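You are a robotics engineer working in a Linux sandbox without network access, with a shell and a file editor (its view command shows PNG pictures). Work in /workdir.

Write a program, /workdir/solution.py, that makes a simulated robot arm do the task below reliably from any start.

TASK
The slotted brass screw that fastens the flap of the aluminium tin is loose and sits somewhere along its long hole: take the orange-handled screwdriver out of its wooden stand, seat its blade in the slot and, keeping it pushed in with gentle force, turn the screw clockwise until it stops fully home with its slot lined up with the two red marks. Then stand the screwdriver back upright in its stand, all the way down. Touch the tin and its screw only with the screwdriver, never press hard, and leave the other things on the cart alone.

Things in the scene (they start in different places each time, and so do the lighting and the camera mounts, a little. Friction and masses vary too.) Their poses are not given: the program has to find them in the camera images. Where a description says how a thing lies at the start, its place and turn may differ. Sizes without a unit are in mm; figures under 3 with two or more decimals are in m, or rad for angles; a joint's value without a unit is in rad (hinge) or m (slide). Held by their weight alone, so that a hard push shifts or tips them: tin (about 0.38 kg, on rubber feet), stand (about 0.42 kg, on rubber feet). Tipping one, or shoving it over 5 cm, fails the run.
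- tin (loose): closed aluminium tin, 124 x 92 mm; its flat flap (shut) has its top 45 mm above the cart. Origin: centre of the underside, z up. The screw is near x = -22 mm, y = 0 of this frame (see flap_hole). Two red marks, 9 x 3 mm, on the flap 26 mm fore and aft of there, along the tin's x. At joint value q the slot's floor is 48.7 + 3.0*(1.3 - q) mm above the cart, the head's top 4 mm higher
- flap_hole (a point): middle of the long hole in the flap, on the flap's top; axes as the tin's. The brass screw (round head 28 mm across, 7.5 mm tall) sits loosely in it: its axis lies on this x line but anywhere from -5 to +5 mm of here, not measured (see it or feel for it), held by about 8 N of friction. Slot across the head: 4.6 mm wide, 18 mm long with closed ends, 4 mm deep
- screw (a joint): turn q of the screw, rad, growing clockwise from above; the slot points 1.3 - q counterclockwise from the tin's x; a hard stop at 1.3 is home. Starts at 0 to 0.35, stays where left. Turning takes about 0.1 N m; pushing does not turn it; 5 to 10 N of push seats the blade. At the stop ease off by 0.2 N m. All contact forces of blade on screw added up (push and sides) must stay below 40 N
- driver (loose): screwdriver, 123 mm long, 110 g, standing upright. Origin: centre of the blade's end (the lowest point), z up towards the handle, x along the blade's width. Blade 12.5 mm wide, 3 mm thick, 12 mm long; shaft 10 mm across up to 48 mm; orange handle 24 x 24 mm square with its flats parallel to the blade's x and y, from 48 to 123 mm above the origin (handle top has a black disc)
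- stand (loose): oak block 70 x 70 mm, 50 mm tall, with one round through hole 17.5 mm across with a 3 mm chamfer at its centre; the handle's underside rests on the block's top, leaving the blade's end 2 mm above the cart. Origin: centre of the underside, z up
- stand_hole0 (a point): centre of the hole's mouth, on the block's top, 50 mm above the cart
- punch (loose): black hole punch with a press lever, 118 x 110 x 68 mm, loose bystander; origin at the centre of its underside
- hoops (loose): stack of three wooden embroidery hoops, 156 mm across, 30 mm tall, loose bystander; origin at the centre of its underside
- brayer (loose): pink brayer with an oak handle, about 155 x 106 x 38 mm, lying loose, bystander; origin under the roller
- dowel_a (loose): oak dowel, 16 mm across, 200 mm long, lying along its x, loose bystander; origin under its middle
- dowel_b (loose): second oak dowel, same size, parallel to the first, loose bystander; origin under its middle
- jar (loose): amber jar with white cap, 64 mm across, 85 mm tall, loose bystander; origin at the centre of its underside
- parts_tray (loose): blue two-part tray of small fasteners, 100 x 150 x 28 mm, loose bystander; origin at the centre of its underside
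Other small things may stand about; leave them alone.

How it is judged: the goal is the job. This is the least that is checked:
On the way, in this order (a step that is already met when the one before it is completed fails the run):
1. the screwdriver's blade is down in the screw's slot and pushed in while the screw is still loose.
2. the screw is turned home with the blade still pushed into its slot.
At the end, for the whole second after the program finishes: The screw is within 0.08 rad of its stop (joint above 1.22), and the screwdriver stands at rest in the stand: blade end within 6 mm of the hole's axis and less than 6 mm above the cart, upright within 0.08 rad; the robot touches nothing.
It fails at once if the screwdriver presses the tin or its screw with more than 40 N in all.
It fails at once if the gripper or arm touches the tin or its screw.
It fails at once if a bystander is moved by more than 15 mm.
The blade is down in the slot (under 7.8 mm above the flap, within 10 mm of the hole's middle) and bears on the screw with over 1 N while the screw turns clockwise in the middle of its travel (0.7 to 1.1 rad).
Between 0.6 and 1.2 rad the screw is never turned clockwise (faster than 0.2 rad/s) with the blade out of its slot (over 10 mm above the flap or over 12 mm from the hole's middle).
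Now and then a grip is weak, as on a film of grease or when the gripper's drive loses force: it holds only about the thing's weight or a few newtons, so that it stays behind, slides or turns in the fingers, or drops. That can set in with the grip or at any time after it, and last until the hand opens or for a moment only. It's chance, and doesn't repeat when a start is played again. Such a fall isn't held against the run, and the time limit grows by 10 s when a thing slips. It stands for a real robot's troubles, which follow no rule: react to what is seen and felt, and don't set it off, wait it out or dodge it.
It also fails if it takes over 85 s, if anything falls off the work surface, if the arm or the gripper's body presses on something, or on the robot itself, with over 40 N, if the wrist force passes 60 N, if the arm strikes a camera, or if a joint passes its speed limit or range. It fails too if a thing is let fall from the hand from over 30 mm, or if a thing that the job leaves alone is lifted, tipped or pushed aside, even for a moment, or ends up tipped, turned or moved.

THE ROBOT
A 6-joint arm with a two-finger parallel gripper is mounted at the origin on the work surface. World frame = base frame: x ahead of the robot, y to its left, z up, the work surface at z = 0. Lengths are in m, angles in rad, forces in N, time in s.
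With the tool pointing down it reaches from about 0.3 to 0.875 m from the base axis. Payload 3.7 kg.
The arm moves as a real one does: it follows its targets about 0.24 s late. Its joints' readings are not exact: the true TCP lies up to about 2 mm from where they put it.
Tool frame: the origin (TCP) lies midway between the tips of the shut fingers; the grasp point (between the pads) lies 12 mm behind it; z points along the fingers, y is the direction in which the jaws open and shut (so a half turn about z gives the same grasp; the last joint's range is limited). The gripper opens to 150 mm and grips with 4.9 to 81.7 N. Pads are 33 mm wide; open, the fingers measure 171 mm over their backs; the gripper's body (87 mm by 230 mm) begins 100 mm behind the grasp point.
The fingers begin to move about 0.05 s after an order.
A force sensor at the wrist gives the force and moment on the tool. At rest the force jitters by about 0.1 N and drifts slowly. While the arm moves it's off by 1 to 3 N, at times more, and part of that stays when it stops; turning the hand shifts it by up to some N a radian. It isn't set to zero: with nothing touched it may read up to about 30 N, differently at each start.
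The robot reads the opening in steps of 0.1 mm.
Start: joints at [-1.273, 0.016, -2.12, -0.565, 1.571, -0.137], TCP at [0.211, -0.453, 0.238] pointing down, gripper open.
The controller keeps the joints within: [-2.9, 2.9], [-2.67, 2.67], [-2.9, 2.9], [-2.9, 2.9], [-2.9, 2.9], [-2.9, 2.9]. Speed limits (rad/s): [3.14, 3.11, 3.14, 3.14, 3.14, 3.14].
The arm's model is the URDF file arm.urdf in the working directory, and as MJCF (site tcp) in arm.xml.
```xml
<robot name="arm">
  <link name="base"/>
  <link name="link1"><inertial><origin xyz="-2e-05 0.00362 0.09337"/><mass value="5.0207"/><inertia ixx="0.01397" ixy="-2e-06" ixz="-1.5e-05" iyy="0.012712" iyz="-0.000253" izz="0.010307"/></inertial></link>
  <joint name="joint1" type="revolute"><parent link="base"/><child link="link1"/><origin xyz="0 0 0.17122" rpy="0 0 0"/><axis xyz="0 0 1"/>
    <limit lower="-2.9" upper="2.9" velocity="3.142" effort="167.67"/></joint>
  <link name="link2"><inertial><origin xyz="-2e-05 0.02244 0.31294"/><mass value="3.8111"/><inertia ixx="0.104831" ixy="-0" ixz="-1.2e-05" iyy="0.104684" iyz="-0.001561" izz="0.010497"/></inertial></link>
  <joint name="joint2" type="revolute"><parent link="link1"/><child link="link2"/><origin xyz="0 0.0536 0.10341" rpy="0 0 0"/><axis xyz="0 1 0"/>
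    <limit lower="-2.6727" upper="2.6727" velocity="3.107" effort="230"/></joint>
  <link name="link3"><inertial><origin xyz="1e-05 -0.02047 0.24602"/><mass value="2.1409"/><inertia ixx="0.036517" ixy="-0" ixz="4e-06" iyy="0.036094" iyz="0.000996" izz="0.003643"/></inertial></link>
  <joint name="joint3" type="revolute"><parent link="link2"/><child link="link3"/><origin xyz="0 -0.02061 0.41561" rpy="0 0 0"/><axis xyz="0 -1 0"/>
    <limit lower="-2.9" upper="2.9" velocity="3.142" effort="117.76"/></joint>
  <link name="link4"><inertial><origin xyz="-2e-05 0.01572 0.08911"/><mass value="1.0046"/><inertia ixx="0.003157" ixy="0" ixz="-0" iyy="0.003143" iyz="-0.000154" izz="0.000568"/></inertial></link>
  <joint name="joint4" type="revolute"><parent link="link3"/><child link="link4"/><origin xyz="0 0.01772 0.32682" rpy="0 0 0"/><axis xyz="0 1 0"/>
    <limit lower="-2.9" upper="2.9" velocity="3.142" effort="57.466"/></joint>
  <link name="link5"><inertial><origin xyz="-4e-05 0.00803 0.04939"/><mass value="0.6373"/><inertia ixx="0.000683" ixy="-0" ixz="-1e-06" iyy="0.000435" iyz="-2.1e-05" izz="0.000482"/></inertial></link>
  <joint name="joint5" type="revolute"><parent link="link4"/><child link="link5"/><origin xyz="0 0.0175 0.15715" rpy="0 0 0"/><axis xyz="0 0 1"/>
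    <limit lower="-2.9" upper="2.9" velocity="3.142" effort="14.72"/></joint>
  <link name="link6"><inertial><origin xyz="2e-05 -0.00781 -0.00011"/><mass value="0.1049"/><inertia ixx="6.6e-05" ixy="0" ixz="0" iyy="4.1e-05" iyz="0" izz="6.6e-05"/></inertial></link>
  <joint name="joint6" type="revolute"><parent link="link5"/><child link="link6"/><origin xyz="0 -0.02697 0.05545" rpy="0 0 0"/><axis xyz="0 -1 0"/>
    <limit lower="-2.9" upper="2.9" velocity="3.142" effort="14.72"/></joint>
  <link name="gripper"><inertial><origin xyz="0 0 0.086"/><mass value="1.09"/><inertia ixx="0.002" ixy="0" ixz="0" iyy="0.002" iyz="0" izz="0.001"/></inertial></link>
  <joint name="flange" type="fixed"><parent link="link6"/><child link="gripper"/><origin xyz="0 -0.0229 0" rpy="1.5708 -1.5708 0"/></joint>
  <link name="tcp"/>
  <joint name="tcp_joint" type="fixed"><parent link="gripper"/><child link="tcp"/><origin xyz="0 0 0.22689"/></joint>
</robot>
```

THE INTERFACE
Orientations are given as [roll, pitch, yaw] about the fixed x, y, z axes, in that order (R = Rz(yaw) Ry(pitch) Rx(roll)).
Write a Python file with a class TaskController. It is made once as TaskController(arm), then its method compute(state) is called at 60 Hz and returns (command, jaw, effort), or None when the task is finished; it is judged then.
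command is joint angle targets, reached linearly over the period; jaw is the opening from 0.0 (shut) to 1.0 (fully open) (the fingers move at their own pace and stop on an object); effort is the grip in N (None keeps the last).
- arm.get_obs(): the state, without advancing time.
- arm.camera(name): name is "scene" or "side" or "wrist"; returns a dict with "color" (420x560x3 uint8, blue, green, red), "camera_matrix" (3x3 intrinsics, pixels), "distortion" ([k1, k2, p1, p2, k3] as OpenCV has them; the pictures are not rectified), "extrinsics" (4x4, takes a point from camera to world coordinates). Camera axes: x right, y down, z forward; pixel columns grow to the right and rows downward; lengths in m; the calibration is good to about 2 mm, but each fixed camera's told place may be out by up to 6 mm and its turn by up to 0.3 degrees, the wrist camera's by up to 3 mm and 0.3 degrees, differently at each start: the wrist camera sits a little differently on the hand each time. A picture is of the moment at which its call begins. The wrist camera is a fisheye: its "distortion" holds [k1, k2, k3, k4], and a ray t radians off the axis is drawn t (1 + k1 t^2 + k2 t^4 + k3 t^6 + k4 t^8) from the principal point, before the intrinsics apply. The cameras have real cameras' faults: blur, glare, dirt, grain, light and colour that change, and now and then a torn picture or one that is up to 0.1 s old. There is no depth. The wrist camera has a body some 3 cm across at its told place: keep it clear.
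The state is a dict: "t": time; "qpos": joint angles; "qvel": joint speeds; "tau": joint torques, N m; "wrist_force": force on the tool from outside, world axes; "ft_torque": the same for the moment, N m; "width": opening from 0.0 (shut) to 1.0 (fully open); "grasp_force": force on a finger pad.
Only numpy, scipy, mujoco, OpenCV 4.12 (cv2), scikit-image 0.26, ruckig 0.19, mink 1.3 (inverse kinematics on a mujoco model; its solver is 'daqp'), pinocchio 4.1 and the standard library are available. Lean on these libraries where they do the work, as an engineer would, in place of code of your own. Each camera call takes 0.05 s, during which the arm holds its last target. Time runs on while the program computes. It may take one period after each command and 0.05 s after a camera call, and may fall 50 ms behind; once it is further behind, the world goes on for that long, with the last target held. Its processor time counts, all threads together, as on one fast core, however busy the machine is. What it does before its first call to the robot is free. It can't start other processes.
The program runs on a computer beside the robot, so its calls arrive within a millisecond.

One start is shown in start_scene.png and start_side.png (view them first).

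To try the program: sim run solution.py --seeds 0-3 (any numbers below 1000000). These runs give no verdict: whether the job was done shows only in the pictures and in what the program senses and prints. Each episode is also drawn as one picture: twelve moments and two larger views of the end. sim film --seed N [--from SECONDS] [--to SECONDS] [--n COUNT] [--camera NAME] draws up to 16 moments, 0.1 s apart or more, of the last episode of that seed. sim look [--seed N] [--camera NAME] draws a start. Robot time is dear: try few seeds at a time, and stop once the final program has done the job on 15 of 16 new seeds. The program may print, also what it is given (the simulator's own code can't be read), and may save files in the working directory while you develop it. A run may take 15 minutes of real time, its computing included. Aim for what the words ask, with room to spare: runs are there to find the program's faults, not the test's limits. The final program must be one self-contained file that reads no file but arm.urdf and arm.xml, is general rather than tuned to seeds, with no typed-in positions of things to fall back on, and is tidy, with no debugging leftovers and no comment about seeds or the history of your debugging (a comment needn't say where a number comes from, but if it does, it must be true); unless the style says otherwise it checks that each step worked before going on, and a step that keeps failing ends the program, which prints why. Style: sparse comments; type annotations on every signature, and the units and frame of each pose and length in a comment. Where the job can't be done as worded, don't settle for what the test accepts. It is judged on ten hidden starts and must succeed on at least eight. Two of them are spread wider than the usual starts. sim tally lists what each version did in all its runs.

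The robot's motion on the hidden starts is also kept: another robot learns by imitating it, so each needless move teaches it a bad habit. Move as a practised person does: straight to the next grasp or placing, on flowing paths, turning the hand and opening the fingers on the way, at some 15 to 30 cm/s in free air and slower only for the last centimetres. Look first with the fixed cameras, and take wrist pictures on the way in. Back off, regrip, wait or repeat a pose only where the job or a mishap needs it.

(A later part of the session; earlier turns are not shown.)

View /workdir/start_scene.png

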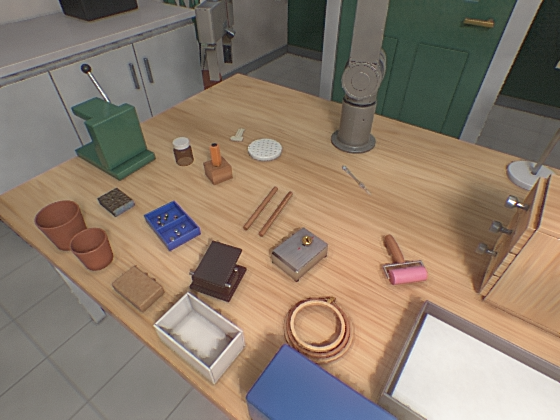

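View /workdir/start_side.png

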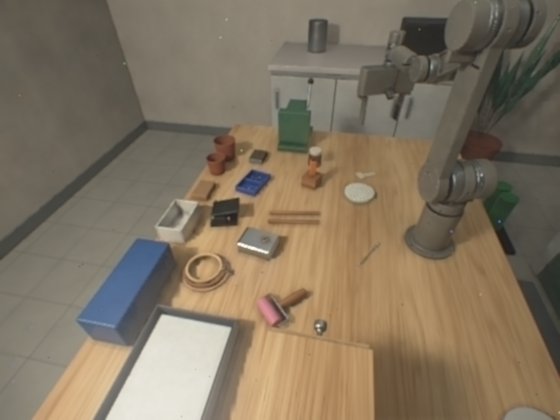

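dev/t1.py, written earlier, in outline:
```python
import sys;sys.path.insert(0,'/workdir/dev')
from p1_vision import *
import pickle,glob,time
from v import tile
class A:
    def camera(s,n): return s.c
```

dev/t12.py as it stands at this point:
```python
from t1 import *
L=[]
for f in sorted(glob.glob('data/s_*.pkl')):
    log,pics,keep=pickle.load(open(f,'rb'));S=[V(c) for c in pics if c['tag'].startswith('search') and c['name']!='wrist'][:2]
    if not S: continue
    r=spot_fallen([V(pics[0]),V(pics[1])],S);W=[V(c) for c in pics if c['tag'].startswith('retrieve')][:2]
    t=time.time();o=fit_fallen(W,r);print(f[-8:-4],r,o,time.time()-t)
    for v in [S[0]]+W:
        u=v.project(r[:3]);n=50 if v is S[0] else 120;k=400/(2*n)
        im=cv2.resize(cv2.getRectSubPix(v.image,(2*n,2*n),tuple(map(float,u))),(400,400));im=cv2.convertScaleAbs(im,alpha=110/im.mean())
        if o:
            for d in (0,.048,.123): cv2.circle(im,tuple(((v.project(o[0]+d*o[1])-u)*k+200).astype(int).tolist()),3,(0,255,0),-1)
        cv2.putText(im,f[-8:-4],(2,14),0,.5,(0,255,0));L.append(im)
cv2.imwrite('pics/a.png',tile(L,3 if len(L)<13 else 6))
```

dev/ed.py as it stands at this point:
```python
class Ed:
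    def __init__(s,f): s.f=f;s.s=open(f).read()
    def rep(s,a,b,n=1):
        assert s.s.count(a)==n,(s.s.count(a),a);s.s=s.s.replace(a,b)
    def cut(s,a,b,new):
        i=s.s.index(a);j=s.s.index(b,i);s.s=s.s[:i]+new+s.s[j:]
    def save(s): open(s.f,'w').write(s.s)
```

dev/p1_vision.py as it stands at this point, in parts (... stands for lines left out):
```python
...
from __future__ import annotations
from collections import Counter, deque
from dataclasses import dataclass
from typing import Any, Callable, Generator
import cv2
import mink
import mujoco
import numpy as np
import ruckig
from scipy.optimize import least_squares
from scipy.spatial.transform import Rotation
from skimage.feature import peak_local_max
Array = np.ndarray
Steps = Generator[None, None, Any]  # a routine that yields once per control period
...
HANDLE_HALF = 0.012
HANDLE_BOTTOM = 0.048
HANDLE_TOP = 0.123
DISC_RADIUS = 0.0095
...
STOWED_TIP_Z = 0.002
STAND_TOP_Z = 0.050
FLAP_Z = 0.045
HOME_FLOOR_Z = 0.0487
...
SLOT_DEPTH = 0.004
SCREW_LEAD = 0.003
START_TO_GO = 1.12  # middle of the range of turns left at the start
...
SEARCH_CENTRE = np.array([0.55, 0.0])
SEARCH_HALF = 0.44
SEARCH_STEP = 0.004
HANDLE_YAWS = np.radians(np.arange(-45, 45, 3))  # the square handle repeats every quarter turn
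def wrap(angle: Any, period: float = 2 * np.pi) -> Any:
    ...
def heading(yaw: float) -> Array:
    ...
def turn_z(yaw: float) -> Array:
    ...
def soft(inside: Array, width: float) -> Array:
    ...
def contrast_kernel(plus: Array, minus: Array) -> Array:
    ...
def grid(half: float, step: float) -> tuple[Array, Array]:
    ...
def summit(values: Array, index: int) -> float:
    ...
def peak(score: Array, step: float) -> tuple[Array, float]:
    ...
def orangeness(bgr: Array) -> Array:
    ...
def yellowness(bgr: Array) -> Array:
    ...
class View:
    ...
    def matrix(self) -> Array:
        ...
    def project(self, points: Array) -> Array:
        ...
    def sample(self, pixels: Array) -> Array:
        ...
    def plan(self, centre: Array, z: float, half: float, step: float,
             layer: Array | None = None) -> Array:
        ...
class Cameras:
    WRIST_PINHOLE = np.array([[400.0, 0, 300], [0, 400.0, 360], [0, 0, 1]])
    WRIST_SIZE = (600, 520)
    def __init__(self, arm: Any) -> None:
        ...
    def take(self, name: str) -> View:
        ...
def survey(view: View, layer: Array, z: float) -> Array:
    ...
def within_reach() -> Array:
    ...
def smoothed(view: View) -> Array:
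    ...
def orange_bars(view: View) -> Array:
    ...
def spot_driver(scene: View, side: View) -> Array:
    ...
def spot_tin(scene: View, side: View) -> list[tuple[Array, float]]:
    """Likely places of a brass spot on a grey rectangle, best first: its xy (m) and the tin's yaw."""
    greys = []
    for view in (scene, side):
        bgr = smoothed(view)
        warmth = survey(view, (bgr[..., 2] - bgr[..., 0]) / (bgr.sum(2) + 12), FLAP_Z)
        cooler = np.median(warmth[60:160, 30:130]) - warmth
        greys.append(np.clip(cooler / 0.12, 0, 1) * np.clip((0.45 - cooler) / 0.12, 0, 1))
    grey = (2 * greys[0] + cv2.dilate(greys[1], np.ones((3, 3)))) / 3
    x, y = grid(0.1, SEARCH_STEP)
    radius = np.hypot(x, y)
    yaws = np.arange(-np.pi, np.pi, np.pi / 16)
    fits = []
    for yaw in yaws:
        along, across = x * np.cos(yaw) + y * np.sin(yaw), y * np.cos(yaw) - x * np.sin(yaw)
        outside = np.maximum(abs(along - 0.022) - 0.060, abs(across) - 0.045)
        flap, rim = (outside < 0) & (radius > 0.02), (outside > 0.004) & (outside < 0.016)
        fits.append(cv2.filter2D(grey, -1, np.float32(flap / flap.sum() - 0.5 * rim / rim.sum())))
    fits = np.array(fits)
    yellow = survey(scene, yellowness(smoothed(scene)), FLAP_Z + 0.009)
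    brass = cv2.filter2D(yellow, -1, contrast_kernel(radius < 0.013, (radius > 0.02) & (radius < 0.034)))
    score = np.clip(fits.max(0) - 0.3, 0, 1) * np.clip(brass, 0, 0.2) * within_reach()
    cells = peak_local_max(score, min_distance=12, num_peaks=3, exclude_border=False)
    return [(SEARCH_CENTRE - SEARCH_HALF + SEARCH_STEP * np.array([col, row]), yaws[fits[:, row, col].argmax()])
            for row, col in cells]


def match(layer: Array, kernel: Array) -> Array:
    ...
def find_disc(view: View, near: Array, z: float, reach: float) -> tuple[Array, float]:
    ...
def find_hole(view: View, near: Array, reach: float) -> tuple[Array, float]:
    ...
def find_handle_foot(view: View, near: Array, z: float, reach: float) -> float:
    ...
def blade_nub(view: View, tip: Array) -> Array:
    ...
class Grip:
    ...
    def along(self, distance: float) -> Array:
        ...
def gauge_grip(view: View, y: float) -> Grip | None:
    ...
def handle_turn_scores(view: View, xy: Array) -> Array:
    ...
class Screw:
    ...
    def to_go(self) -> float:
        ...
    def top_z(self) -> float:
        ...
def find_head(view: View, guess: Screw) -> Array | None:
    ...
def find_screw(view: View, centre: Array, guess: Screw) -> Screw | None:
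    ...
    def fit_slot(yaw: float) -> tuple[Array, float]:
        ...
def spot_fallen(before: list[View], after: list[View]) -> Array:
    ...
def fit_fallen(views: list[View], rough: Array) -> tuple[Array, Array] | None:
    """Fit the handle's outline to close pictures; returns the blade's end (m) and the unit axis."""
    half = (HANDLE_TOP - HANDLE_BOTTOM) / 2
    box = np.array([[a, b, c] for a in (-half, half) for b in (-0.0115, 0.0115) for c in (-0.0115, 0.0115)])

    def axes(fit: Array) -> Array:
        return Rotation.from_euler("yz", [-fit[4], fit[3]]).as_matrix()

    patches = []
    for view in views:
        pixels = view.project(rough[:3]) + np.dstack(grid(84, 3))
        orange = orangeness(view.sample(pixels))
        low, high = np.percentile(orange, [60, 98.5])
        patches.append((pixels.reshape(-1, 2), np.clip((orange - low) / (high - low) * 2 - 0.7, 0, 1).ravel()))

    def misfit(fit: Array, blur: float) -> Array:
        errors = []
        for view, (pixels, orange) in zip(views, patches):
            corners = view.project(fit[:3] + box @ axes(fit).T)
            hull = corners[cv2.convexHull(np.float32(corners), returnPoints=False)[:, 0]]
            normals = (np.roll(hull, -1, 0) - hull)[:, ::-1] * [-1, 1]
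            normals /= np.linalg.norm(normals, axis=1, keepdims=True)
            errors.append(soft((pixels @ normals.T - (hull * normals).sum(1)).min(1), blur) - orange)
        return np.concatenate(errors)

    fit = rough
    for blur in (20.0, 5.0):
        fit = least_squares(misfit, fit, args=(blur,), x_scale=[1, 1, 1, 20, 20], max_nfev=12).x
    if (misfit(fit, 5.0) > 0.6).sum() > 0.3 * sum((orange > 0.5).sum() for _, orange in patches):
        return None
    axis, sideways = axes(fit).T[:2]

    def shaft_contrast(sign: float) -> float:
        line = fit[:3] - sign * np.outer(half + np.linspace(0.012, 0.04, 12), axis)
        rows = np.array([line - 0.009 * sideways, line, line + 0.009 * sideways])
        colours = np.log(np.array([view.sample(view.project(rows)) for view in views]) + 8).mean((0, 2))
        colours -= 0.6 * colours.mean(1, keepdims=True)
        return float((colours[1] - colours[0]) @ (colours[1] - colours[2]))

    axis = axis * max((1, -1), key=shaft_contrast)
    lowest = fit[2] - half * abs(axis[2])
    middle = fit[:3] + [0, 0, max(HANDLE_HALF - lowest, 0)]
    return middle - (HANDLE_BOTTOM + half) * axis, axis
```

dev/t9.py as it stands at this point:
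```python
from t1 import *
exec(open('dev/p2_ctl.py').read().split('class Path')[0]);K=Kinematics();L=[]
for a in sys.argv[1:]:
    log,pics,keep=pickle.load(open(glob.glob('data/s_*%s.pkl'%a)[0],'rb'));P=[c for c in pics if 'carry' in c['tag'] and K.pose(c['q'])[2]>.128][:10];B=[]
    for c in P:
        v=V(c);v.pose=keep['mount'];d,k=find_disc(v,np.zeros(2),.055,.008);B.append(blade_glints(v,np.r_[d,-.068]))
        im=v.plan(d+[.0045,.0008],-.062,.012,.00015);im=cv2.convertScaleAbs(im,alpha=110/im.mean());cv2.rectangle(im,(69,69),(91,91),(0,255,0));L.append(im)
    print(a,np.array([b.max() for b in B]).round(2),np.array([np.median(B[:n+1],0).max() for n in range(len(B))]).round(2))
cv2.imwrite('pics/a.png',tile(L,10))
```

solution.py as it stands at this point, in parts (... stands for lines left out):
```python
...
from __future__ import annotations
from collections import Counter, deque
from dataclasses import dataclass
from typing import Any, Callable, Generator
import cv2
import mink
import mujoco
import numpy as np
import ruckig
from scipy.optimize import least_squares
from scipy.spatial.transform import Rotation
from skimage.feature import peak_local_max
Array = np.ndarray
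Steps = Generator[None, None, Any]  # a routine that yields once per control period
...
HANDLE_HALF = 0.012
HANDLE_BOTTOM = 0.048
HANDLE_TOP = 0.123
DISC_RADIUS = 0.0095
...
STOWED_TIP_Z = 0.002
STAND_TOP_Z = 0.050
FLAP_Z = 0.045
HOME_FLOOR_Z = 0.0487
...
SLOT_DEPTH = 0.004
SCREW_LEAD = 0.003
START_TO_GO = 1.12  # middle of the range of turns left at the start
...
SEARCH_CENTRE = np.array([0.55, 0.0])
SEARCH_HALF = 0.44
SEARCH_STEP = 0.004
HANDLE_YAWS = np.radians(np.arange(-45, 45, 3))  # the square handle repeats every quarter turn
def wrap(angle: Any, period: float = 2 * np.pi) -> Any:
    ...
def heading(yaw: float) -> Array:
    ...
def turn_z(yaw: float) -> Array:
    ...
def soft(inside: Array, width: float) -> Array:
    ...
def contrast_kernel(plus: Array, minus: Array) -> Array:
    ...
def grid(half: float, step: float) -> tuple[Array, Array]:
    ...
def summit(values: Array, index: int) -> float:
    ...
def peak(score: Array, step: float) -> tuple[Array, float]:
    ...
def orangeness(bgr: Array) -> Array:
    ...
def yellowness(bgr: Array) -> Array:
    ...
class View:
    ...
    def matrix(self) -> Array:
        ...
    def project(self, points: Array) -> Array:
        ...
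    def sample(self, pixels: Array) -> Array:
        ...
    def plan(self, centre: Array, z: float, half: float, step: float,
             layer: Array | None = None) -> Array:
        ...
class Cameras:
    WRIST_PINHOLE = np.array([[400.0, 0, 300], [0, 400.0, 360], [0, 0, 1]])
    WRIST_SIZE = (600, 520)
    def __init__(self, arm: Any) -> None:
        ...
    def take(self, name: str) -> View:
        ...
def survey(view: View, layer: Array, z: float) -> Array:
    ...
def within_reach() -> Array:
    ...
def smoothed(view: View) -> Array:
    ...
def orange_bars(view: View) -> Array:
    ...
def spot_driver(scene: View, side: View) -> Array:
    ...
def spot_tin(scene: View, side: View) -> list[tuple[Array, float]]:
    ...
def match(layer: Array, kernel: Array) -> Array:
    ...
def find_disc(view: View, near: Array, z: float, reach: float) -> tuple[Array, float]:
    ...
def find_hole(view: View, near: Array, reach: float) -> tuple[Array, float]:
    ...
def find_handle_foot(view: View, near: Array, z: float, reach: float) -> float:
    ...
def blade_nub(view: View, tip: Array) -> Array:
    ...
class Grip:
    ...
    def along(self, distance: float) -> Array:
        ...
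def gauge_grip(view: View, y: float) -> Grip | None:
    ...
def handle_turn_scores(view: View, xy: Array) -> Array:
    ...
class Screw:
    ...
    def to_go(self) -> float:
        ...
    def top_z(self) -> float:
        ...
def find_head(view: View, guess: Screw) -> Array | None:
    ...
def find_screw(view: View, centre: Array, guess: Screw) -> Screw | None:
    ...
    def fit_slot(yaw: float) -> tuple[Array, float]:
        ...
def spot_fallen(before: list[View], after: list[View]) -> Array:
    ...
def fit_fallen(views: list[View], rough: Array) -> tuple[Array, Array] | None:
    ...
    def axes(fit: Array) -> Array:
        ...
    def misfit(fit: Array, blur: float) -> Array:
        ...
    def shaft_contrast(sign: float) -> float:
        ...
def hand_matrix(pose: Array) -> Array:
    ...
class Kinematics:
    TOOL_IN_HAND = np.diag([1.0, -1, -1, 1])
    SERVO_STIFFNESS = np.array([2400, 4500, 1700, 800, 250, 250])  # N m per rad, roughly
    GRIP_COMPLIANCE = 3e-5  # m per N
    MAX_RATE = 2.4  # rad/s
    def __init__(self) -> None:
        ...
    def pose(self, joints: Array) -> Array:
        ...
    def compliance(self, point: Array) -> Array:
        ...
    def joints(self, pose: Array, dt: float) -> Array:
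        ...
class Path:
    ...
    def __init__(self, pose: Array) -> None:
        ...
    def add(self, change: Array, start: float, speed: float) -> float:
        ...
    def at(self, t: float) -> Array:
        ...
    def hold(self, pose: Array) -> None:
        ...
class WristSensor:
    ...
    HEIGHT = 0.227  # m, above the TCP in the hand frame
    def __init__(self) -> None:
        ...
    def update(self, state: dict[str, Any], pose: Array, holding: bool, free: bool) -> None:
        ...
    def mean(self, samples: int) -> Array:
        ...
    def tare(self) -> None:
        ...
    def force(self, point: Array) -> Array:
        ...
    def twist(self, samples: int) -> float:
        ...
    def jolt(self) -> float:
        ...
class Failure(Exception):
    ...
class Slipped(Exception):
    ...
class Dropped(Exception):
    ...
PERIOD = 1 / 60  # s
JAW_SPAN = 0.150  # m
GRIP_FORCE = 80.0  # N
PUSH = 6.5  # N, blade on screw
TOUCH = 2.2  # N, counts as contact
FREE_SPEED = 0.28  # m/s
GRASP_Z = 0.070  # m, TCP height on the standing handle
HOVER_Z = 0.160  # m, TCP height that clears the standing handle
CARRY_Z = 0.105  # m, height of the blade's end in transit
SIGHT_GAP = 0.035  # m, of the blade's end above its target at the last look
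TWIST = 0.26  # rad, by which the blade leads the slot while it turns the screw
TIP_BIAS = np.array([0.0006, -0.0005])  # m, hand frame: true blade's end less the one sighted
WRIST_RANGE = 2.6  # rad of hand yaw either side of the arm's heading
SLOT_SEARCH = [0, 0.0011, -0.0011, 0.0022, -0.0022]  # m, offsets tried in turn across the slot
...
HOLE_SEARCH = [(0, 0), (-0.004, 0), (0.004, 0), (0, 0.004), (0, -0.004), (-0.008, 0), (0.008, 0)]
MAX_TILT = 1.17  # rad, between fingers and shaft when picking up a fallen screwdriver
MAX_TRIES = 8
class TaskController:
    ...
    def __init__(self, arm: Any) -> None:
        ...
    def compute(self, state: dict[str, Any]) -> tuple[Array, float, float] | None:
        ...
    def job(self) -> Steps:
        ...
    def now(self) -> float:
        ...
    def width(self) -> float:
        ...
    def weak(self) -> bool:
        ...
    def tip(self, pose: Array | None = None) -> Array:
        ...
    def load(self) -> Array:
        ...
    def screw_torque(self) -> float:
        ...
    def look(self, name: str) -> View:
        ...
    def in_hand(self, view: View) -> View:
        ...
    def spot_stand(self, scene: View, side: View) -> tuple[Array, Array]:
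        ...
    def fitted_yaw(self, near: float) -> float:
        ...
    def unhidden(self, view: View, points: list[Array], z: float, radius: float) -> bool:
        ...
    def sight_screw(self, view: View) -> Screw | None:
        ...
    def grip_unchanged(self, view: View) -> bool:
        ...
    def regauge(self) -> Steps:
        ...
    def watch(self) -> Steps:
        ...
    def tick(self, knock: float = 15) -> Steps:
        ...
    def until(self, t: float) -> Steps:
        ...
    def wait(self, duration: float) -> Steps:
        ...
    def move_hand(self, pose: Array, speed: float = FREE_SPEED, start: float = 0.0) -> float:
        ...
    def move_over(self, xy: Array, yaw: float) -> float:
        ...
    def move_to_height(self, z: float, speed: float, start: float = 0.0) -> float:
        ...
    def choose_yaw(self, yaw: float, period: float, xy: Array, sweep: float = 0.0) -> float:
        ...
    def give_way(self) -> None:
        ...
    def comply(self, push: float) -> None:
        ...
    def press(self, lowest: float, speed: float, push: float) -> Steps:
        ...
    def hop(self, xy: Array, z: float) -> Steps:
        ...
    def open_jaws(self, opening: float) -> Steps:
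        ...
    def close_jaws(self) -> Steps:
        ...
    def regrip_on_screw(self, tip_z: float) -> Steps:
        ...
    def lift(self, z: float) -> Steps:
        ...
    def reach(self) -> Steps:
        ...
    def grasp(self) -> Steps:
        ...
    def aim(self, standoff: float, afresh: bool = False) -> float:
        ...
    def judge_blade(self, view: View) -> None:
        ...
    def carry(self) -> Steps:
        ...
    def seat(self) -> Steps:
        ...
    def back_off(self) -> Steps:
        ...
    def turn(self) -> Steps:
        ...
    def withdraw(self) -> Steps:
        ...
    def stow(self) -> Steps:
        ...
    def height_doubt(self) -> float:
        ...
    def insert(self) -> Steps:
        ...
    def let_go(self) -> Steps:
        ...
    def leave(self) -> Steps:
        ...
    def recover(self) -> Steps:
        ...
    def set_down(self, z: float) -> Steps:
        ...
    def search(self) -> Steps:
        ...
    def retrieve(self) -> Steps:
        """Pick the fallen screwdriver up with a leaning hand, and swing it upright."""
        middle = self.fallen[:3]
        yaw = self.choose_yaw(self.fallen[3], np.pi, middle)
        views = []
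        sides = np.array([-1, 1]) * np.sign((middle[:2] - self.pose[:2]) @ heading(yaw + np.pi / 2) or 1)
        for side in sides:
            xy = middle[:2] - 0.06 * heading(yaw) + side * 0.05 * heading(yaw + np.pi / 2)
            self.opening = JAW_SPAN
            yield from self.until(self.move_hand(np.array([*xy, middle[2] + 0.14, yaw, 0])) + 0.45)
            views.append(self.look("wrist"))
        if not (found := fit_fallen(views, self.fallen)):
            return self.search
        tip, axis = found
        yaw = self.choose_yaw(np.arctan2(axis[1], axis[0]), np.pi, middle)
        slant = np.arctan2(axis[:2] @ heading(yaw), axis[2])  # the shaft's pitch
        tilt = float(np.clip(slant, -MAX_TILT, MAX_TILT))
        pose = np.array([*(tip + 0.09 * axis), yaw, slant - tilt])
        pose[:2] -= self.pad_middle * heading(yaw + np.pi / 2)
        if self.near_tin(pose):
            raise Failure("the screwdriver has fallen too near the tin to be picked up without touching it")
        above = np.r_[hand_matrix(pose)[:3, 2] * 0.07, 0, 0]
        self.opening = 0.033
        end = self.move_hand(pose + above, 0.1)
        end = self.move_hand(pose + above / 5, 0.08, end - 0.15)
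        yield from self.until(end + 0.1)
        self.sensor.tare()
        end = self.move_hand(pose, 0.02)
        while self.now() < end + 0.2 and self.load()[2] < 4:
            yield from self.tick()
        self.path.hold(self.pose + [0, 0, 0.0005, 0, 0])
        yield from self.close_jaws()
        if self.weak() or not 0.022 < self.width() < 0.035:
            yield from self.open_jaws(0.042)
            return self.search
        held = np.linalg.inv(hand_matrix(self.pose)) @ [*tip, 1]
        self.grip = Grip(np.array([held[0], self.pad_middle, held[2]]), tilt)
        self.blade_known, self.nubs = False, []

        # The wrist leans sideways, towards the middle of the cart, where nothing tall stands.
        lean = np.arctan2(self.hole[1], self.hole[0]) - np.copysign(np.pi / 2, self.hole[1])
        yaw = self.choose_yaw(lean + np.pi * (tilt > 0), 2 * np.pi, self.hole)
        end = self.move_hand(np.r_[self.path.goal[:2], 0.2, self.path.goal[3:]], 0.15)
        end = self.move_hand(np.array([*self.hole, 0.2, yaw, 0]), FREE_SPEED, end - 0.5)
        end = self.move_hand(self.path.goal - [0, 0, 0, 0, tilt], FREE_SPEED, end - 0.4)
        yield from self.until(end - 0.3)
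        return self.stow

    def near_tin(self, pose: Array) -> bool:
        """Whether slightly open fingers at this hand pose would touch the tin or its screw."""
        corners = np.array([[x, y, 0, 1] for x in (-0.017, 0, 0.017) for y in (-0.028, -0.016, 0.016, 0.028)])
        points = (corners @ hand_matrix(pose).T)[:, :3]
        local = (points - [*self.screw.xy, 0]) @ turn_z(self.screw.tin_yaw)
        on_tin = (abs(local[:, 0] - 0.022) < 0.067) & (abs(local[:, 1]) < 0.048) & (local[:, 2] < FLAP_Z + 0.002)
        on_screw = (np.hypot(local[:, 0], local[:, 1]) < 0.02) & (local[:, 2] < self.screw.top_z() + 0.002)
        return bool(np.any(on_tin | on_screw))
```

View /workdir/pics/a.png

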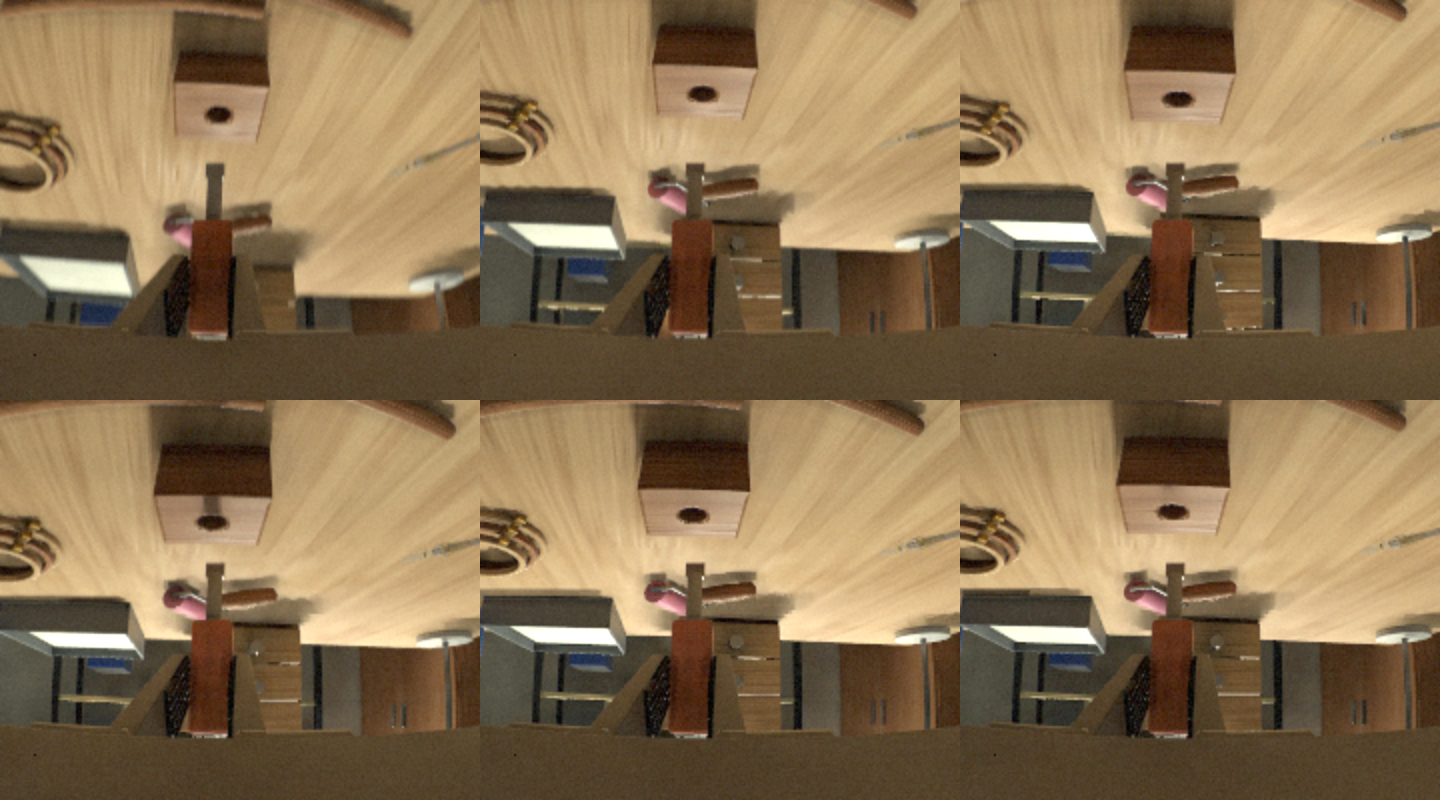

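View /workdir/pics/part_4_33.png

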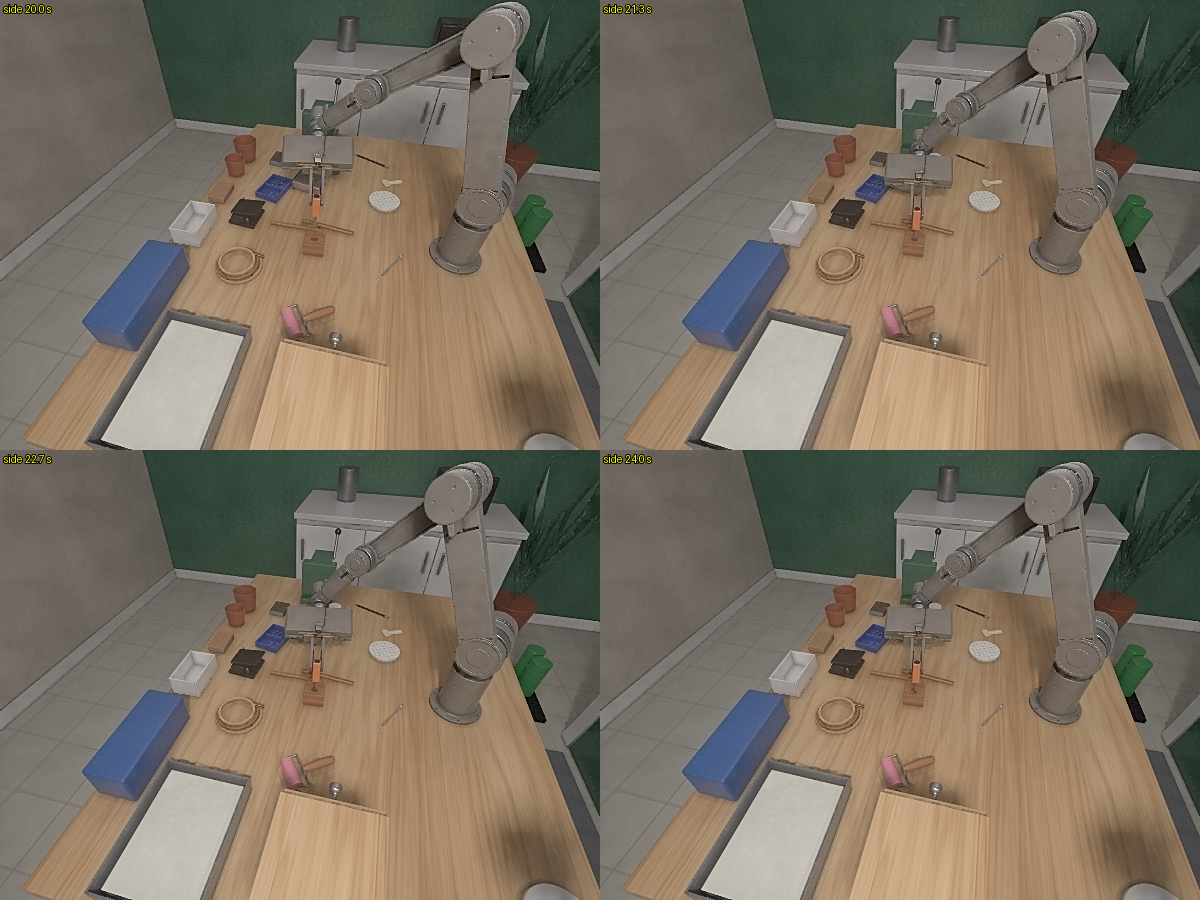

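```bash
cd /workdir; cat > dev/t15.py <<'E'
from t1 import *
import p1_vision as P
o=P.peak_local_max
def plm(score,**k):
    c=o(score,**k);print(np.array([score[a,b] for a,b in c])*100,end=' ');return c
P.peak_local_max=plm
for f in sorted(glob.glob('data/start_*.pkl')):
    D=pickle.load(open(f,'rb'));P.spot_tin(V(D['scene'][0],'scene'),V(D['side'][0],'side'));print()
for f in sorted(glob.glob('data/s_*.pkl')):
    log,pics,keep=pickle.load(open(f,'rb'));P.spot_tin(V(pics[0]),V(pics[1]));print(f)
E
PYTHONPATH=dev python3 dev/t15.py; PYTHONPATH=dev python3 dev/t12.py
```

View /workdir/pics/a.png

```text
Traceback (most recent call last):
  File "/workdir/dev/t15.py", line 1, in <module>
    from t1 import *
  File "/workdir/dev/t1.py", line 2, in <module>
    from p1_vision import *
  File "/workdir/dev/p1_vision.py", line 13, in <module>
    import cv2
ModuleNotFoundError: No module named 'cv2'
Traceback (most recent call last):
  File "/workdir/dev/t12.py", line 1, in <module>
    from t1 import *
  File "/workdir/dev/t1.py", line 2, in <module>
    from p1_vision import *
  File "/workdir/dev/p1_vision.py", line 13, in <module>
    import cv2
ModuleNotFoundError: No module named 'cv2'
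```

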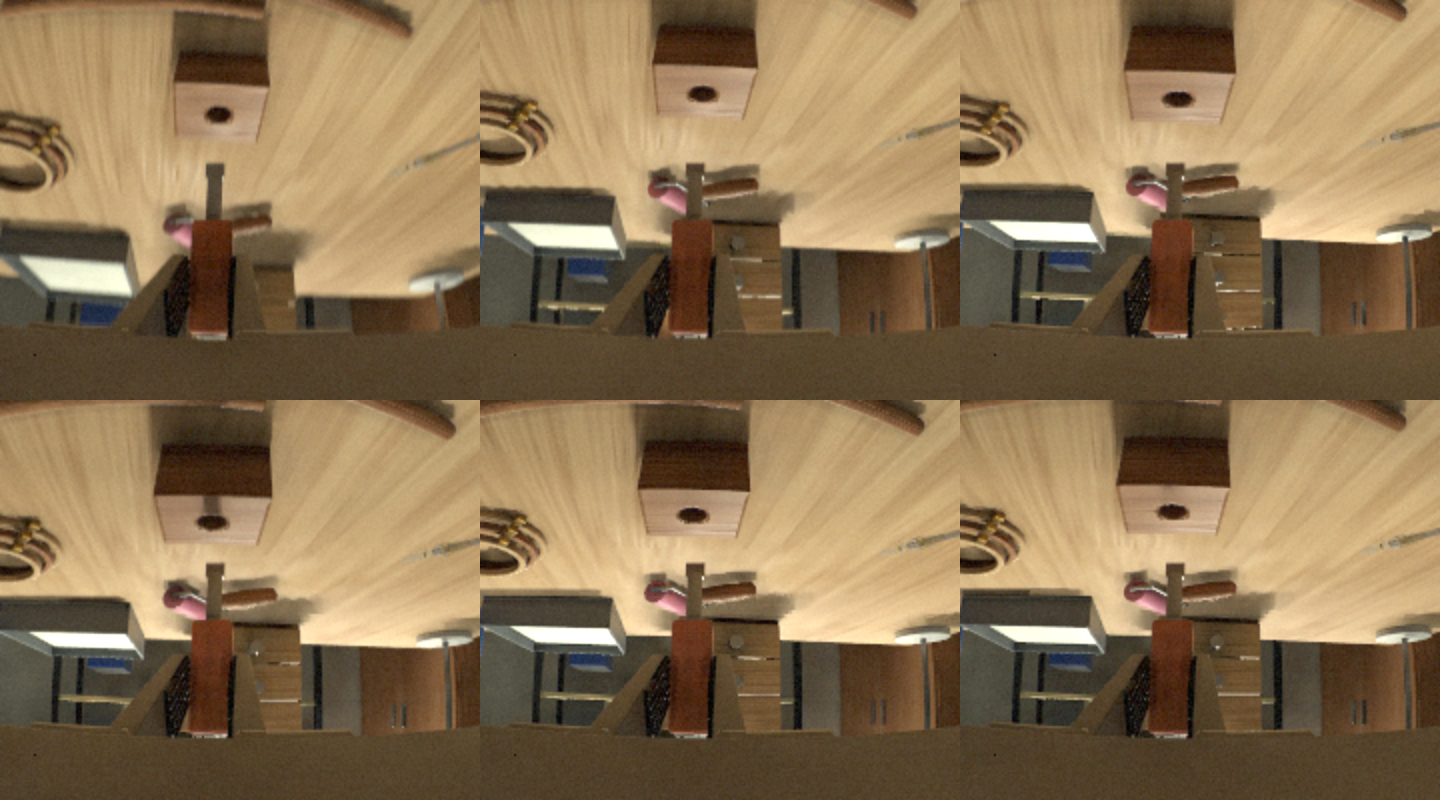

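```bash
cd /workdir; python3 dev/t15.py; python3 dev/t12.py
```

View /workdir/pics/a.png

```text
[5.6539 3.4976 0.9187] 
[6.6833 1.1719 1.1322] 
[5.2666 3.4891 0.9586] 
[7.8074 1.2344 0.874 ] 
[7.5082 1.1926 0.9677] 
[4.7199 1.2464 1.1314] 
[4.4123 1.1527 0.9601] 
[6.4187 0.945  0.941 ] 
[7.9527 1.278  1.2145] 
[6.8225 1.762  1.1159] 
[7.5024 1.0843 0.7352] 
[5.1919 1.9607 1.2366] 
[6.2566 2.8686 1.1439] 
[7.3933 3.2704 1.0243] 
[6.1575 1.2751 1.1614] 
[6.4309 1.6209 1.0776] 
[7.3732 1.0681 1.028 ] 
[4.1265 1.8706 1.156 ] 
[4.8382 1.8137 1.1053] 
[6.0962 1.2186 0.8779] 
[5.3714 1.0941 1.0589] 
[4.8411 2.5506 1.4083] 
[8.1769 3.0511 1.2817] 
[6.1335 2.0575 1.6905] 
[5.36   2.7011 1.4423] data/s_1645622723.pkl
[5.5562 1.2095 1.148 ] data/s_1645628803.pkl
[7.2398 1.006  0.9152] data/s_1645666232.pkl
[4.07   0.93   0.8665] data/s_1646013303.pkl
[4.2208 1.2466 1.1134] data/s_1998018737.pkl
[5.3625 1.2355 0.9825] data/s_1998040200.pkl
[4.5881 1.36   0.8965] data/s_1998067616.pkl
[8.1441 1.1993 1.0394] data/s_1998068310.pkl
[5.1202 1.9302 1.8956] data/s_2041902249.pkl
[6.3217 1.177  1.0972] data/s_2043070088.pkl
[3.8824 1.67   1.0811] data/s_2044838513.pkl
[7.5462 1.0878 0.9831] data/s_2045398718.pkl
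2723 [ 0.4885 -0.1628  0.012   1.309   0.    ] (array([ 0.5009, -0.0771,  0.0139]), array([-0.1243, -0.9921, -0.0158])) 0.04827165603637695
8803 [0.59   0.0392 0.012  0.5236 0.    ] (array([0.6768, 0.0737, 0.0109]), array([-0.9185, -0.3948,  0.0223])) 0.057112932205200195
6232 [0.4447 0.0648 0.012  2.618  0.    ] (array([0.5095, 0.0036, 0.0216]), array([-0.7361,  0.6724, -0.078 ])) 0.05759310722351074
3303 [ 0.4751 -0.1654  0.03    1.309   0.    ] None 0.07593297958374023
```

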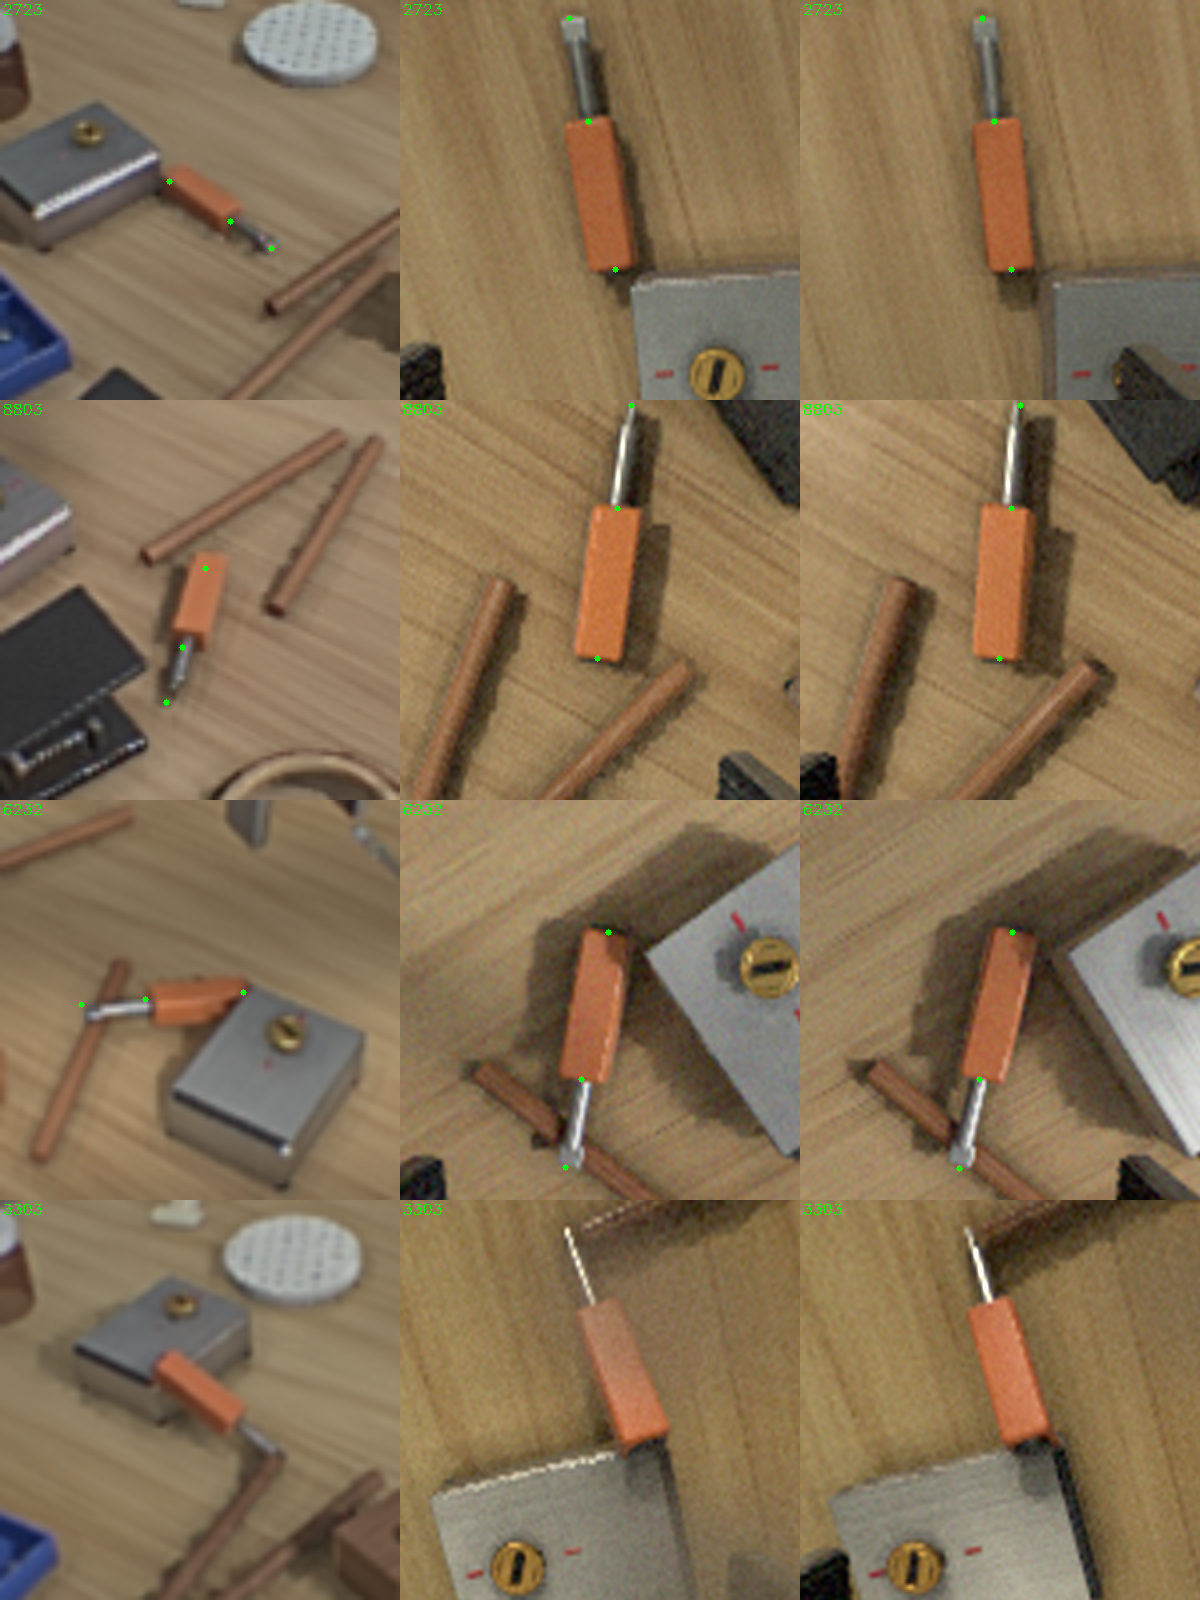

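```bash
cd /workdir; cat > dev/e1.py <<'E'
import sys;sys.path.insert(0,'/workdir/dev')
from ed import Ed
e=Ed('dev/p1_vision.py')
e.rep('''    cells = peak_local_max(score, min_distance=12, num_peaks=3, exclude_border=False)
''','''    cells = peak_local_max(score, 12, threshold_rel=0.6, num_peaks=3, exclude_border=False)
''')
e.rep('''        low, high = np.percentile(orange, [60, 98.5])
        patches.append((pixels.reshape(-1, 2), np.clip((orange - low) / (high - low) * 2 - 0.7, 0, 1).ravel()))
''','''        low, high = np.percentile(orange, [60, 97])
        mask = np.clip(2 * (orange - low) / (high - low) - 0.6, 0, 1)
        patches.append((pixels.reshape(-1, 2), mask.ravel()))
''')
e.rep('''    if (misfit(fit, 5.0) > 0.6).sum() > 0.3 * sum((orange > 0.5).sum() for _, orange in patches):
''','''    if (misfit(fit, 5.0) > 0.8).sum() > 0.3 * sum((orange > 0.5).sum() for _, orange in patches):
''')
e.save()
e=Ed('dev/p2_ctl.py')
e.cut('''        tip, axis = found
''','''        above = np.r_''','''        tip, axis = found
        for view in views:
            if (head := find_head(view, self.screw)) is not None:
                self.screw = find_screw(view, head, self.screw) or self.screw
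        pose, tilt = self.plan_pickup(tip, axis)
''')
e.cut('''    def near_tin(''','''        return bool(np.any(on_tin | on_screw))''','''    def plan_pickup(self, tip: Array, axis: Array) -> tuple[Array, float]:
        """Hand pose and grip tilt (rad) for a screwdriver whose blade ends at `tip` (m)."""
        yaw = self.choose_yaw(np.arctan2(axis[1], axis[0]), np.pi, tip)
        slant = np.arctan2(axis[:2] @ heading(yaw), axis[2])  # the shaft's pitch
        tilt = float(np.clip(slant, -MAX_TILT, MAX_TILT))
        for distance in (0.085, 0.075, 0.1, 0.065):
            pose = np.array([*(tip + distance * axis), yaw, slant - tilt])
            pose[:2] -= self.pad_middle * heading(yaw + np.pi / 2)
            if not self.near_tin(pose):
                return pose, tilt
        raise Failure("the screwdriver has fallen too near the tin to be picked up without touching it")

    def near_tin(self, pose: Array) -> bool:
        """Whether slightly open fingers at this hand pose would come close to the tin or its screw."""
        fingers = np.array([[x, y * (0.028 + 0.25 * z), z, 1] for x in np.linspace(-0.017, 0.017, 5)
                            for y in np.linspace(-1, 1, 9) for z in np.arange(0, 0.06, 0.005)])
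        points = (fingers @ hand_matrix(pose).T)[:, :3]
        local = (points - [*self.screw.xy, 0]) @ turn_z(self.screw.tin_yaw)
        on_tin = np.all(abs(local - [0.022, 0, 0]) < [0.069, 0.049, FLAP_Z + 0.003], axis=1)
        on_screw = np.all(abs(local) < [0.018, 0.018, self.screw.top_z() + 0.003], axis=1)
''')
e.save()
E
python3 dev/e1.py; python3 dev/t12.py; grep -n "geom\|body" arm.xml | head -40
```

View /workdir/pics/a.png

```text
2723 [ 0.4885 -0.1628  0.012   1.309   0.    ] (array([ 0.5009, -0.0771,  0.0133]), array([-0.1246, -0.9922, -0.0103])) 0.054024457931518555
8803 [0.59   0.0392 0.012  0.5236 0.    ] (array([0.6769, 0.0739, 0.0119]), array([-0.918 , -0.3963,  0.0121])) 0.05825209617614746
6232 [0.4447 0.0648 0.012  2.618  0.    ] (array([0.5091, 0.0036, 0.0137]), array([-0.7351,  0.6778, -0.0139])) 0.06971144676208496
3303 [ 0.4751 -0.1654  0.03    1.309   0.    ] (array([ 0.4802, -0.0904, -0.0178]), array([ 0.0681, -0.7473,  0.661 ])) 0.08378934860229492
3:  <worldbody>
4:    <body name="link1" pos="0 0 0.17122" euler="0 0 0">
7:      <body name="link2" pos="0 0.0536 0.10341" euler="0 0 0">
10:        <body name="link3" pos="0 -0.02061 0.41561" euler="0 0 0">
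13:          <body name="link4" pos="0 0.01772 0.32682" euler="0 0 0">
16:            <body name="link5" pos="0 0.0175 0.15715" euler="0 0 0">
19:              <body name="link6" pos="0 -0.02697 0.05545" euler="0 0 0">
22:                <body name="gripper" pos="0 -0.0229 0" euler="1.5708 -1.5708 0">
25:                </body>
26:              </body>
27:            </body>
28:          </body>
29:        </body>
30:      </body>
31:    </body>
32:  </worldbody>
```

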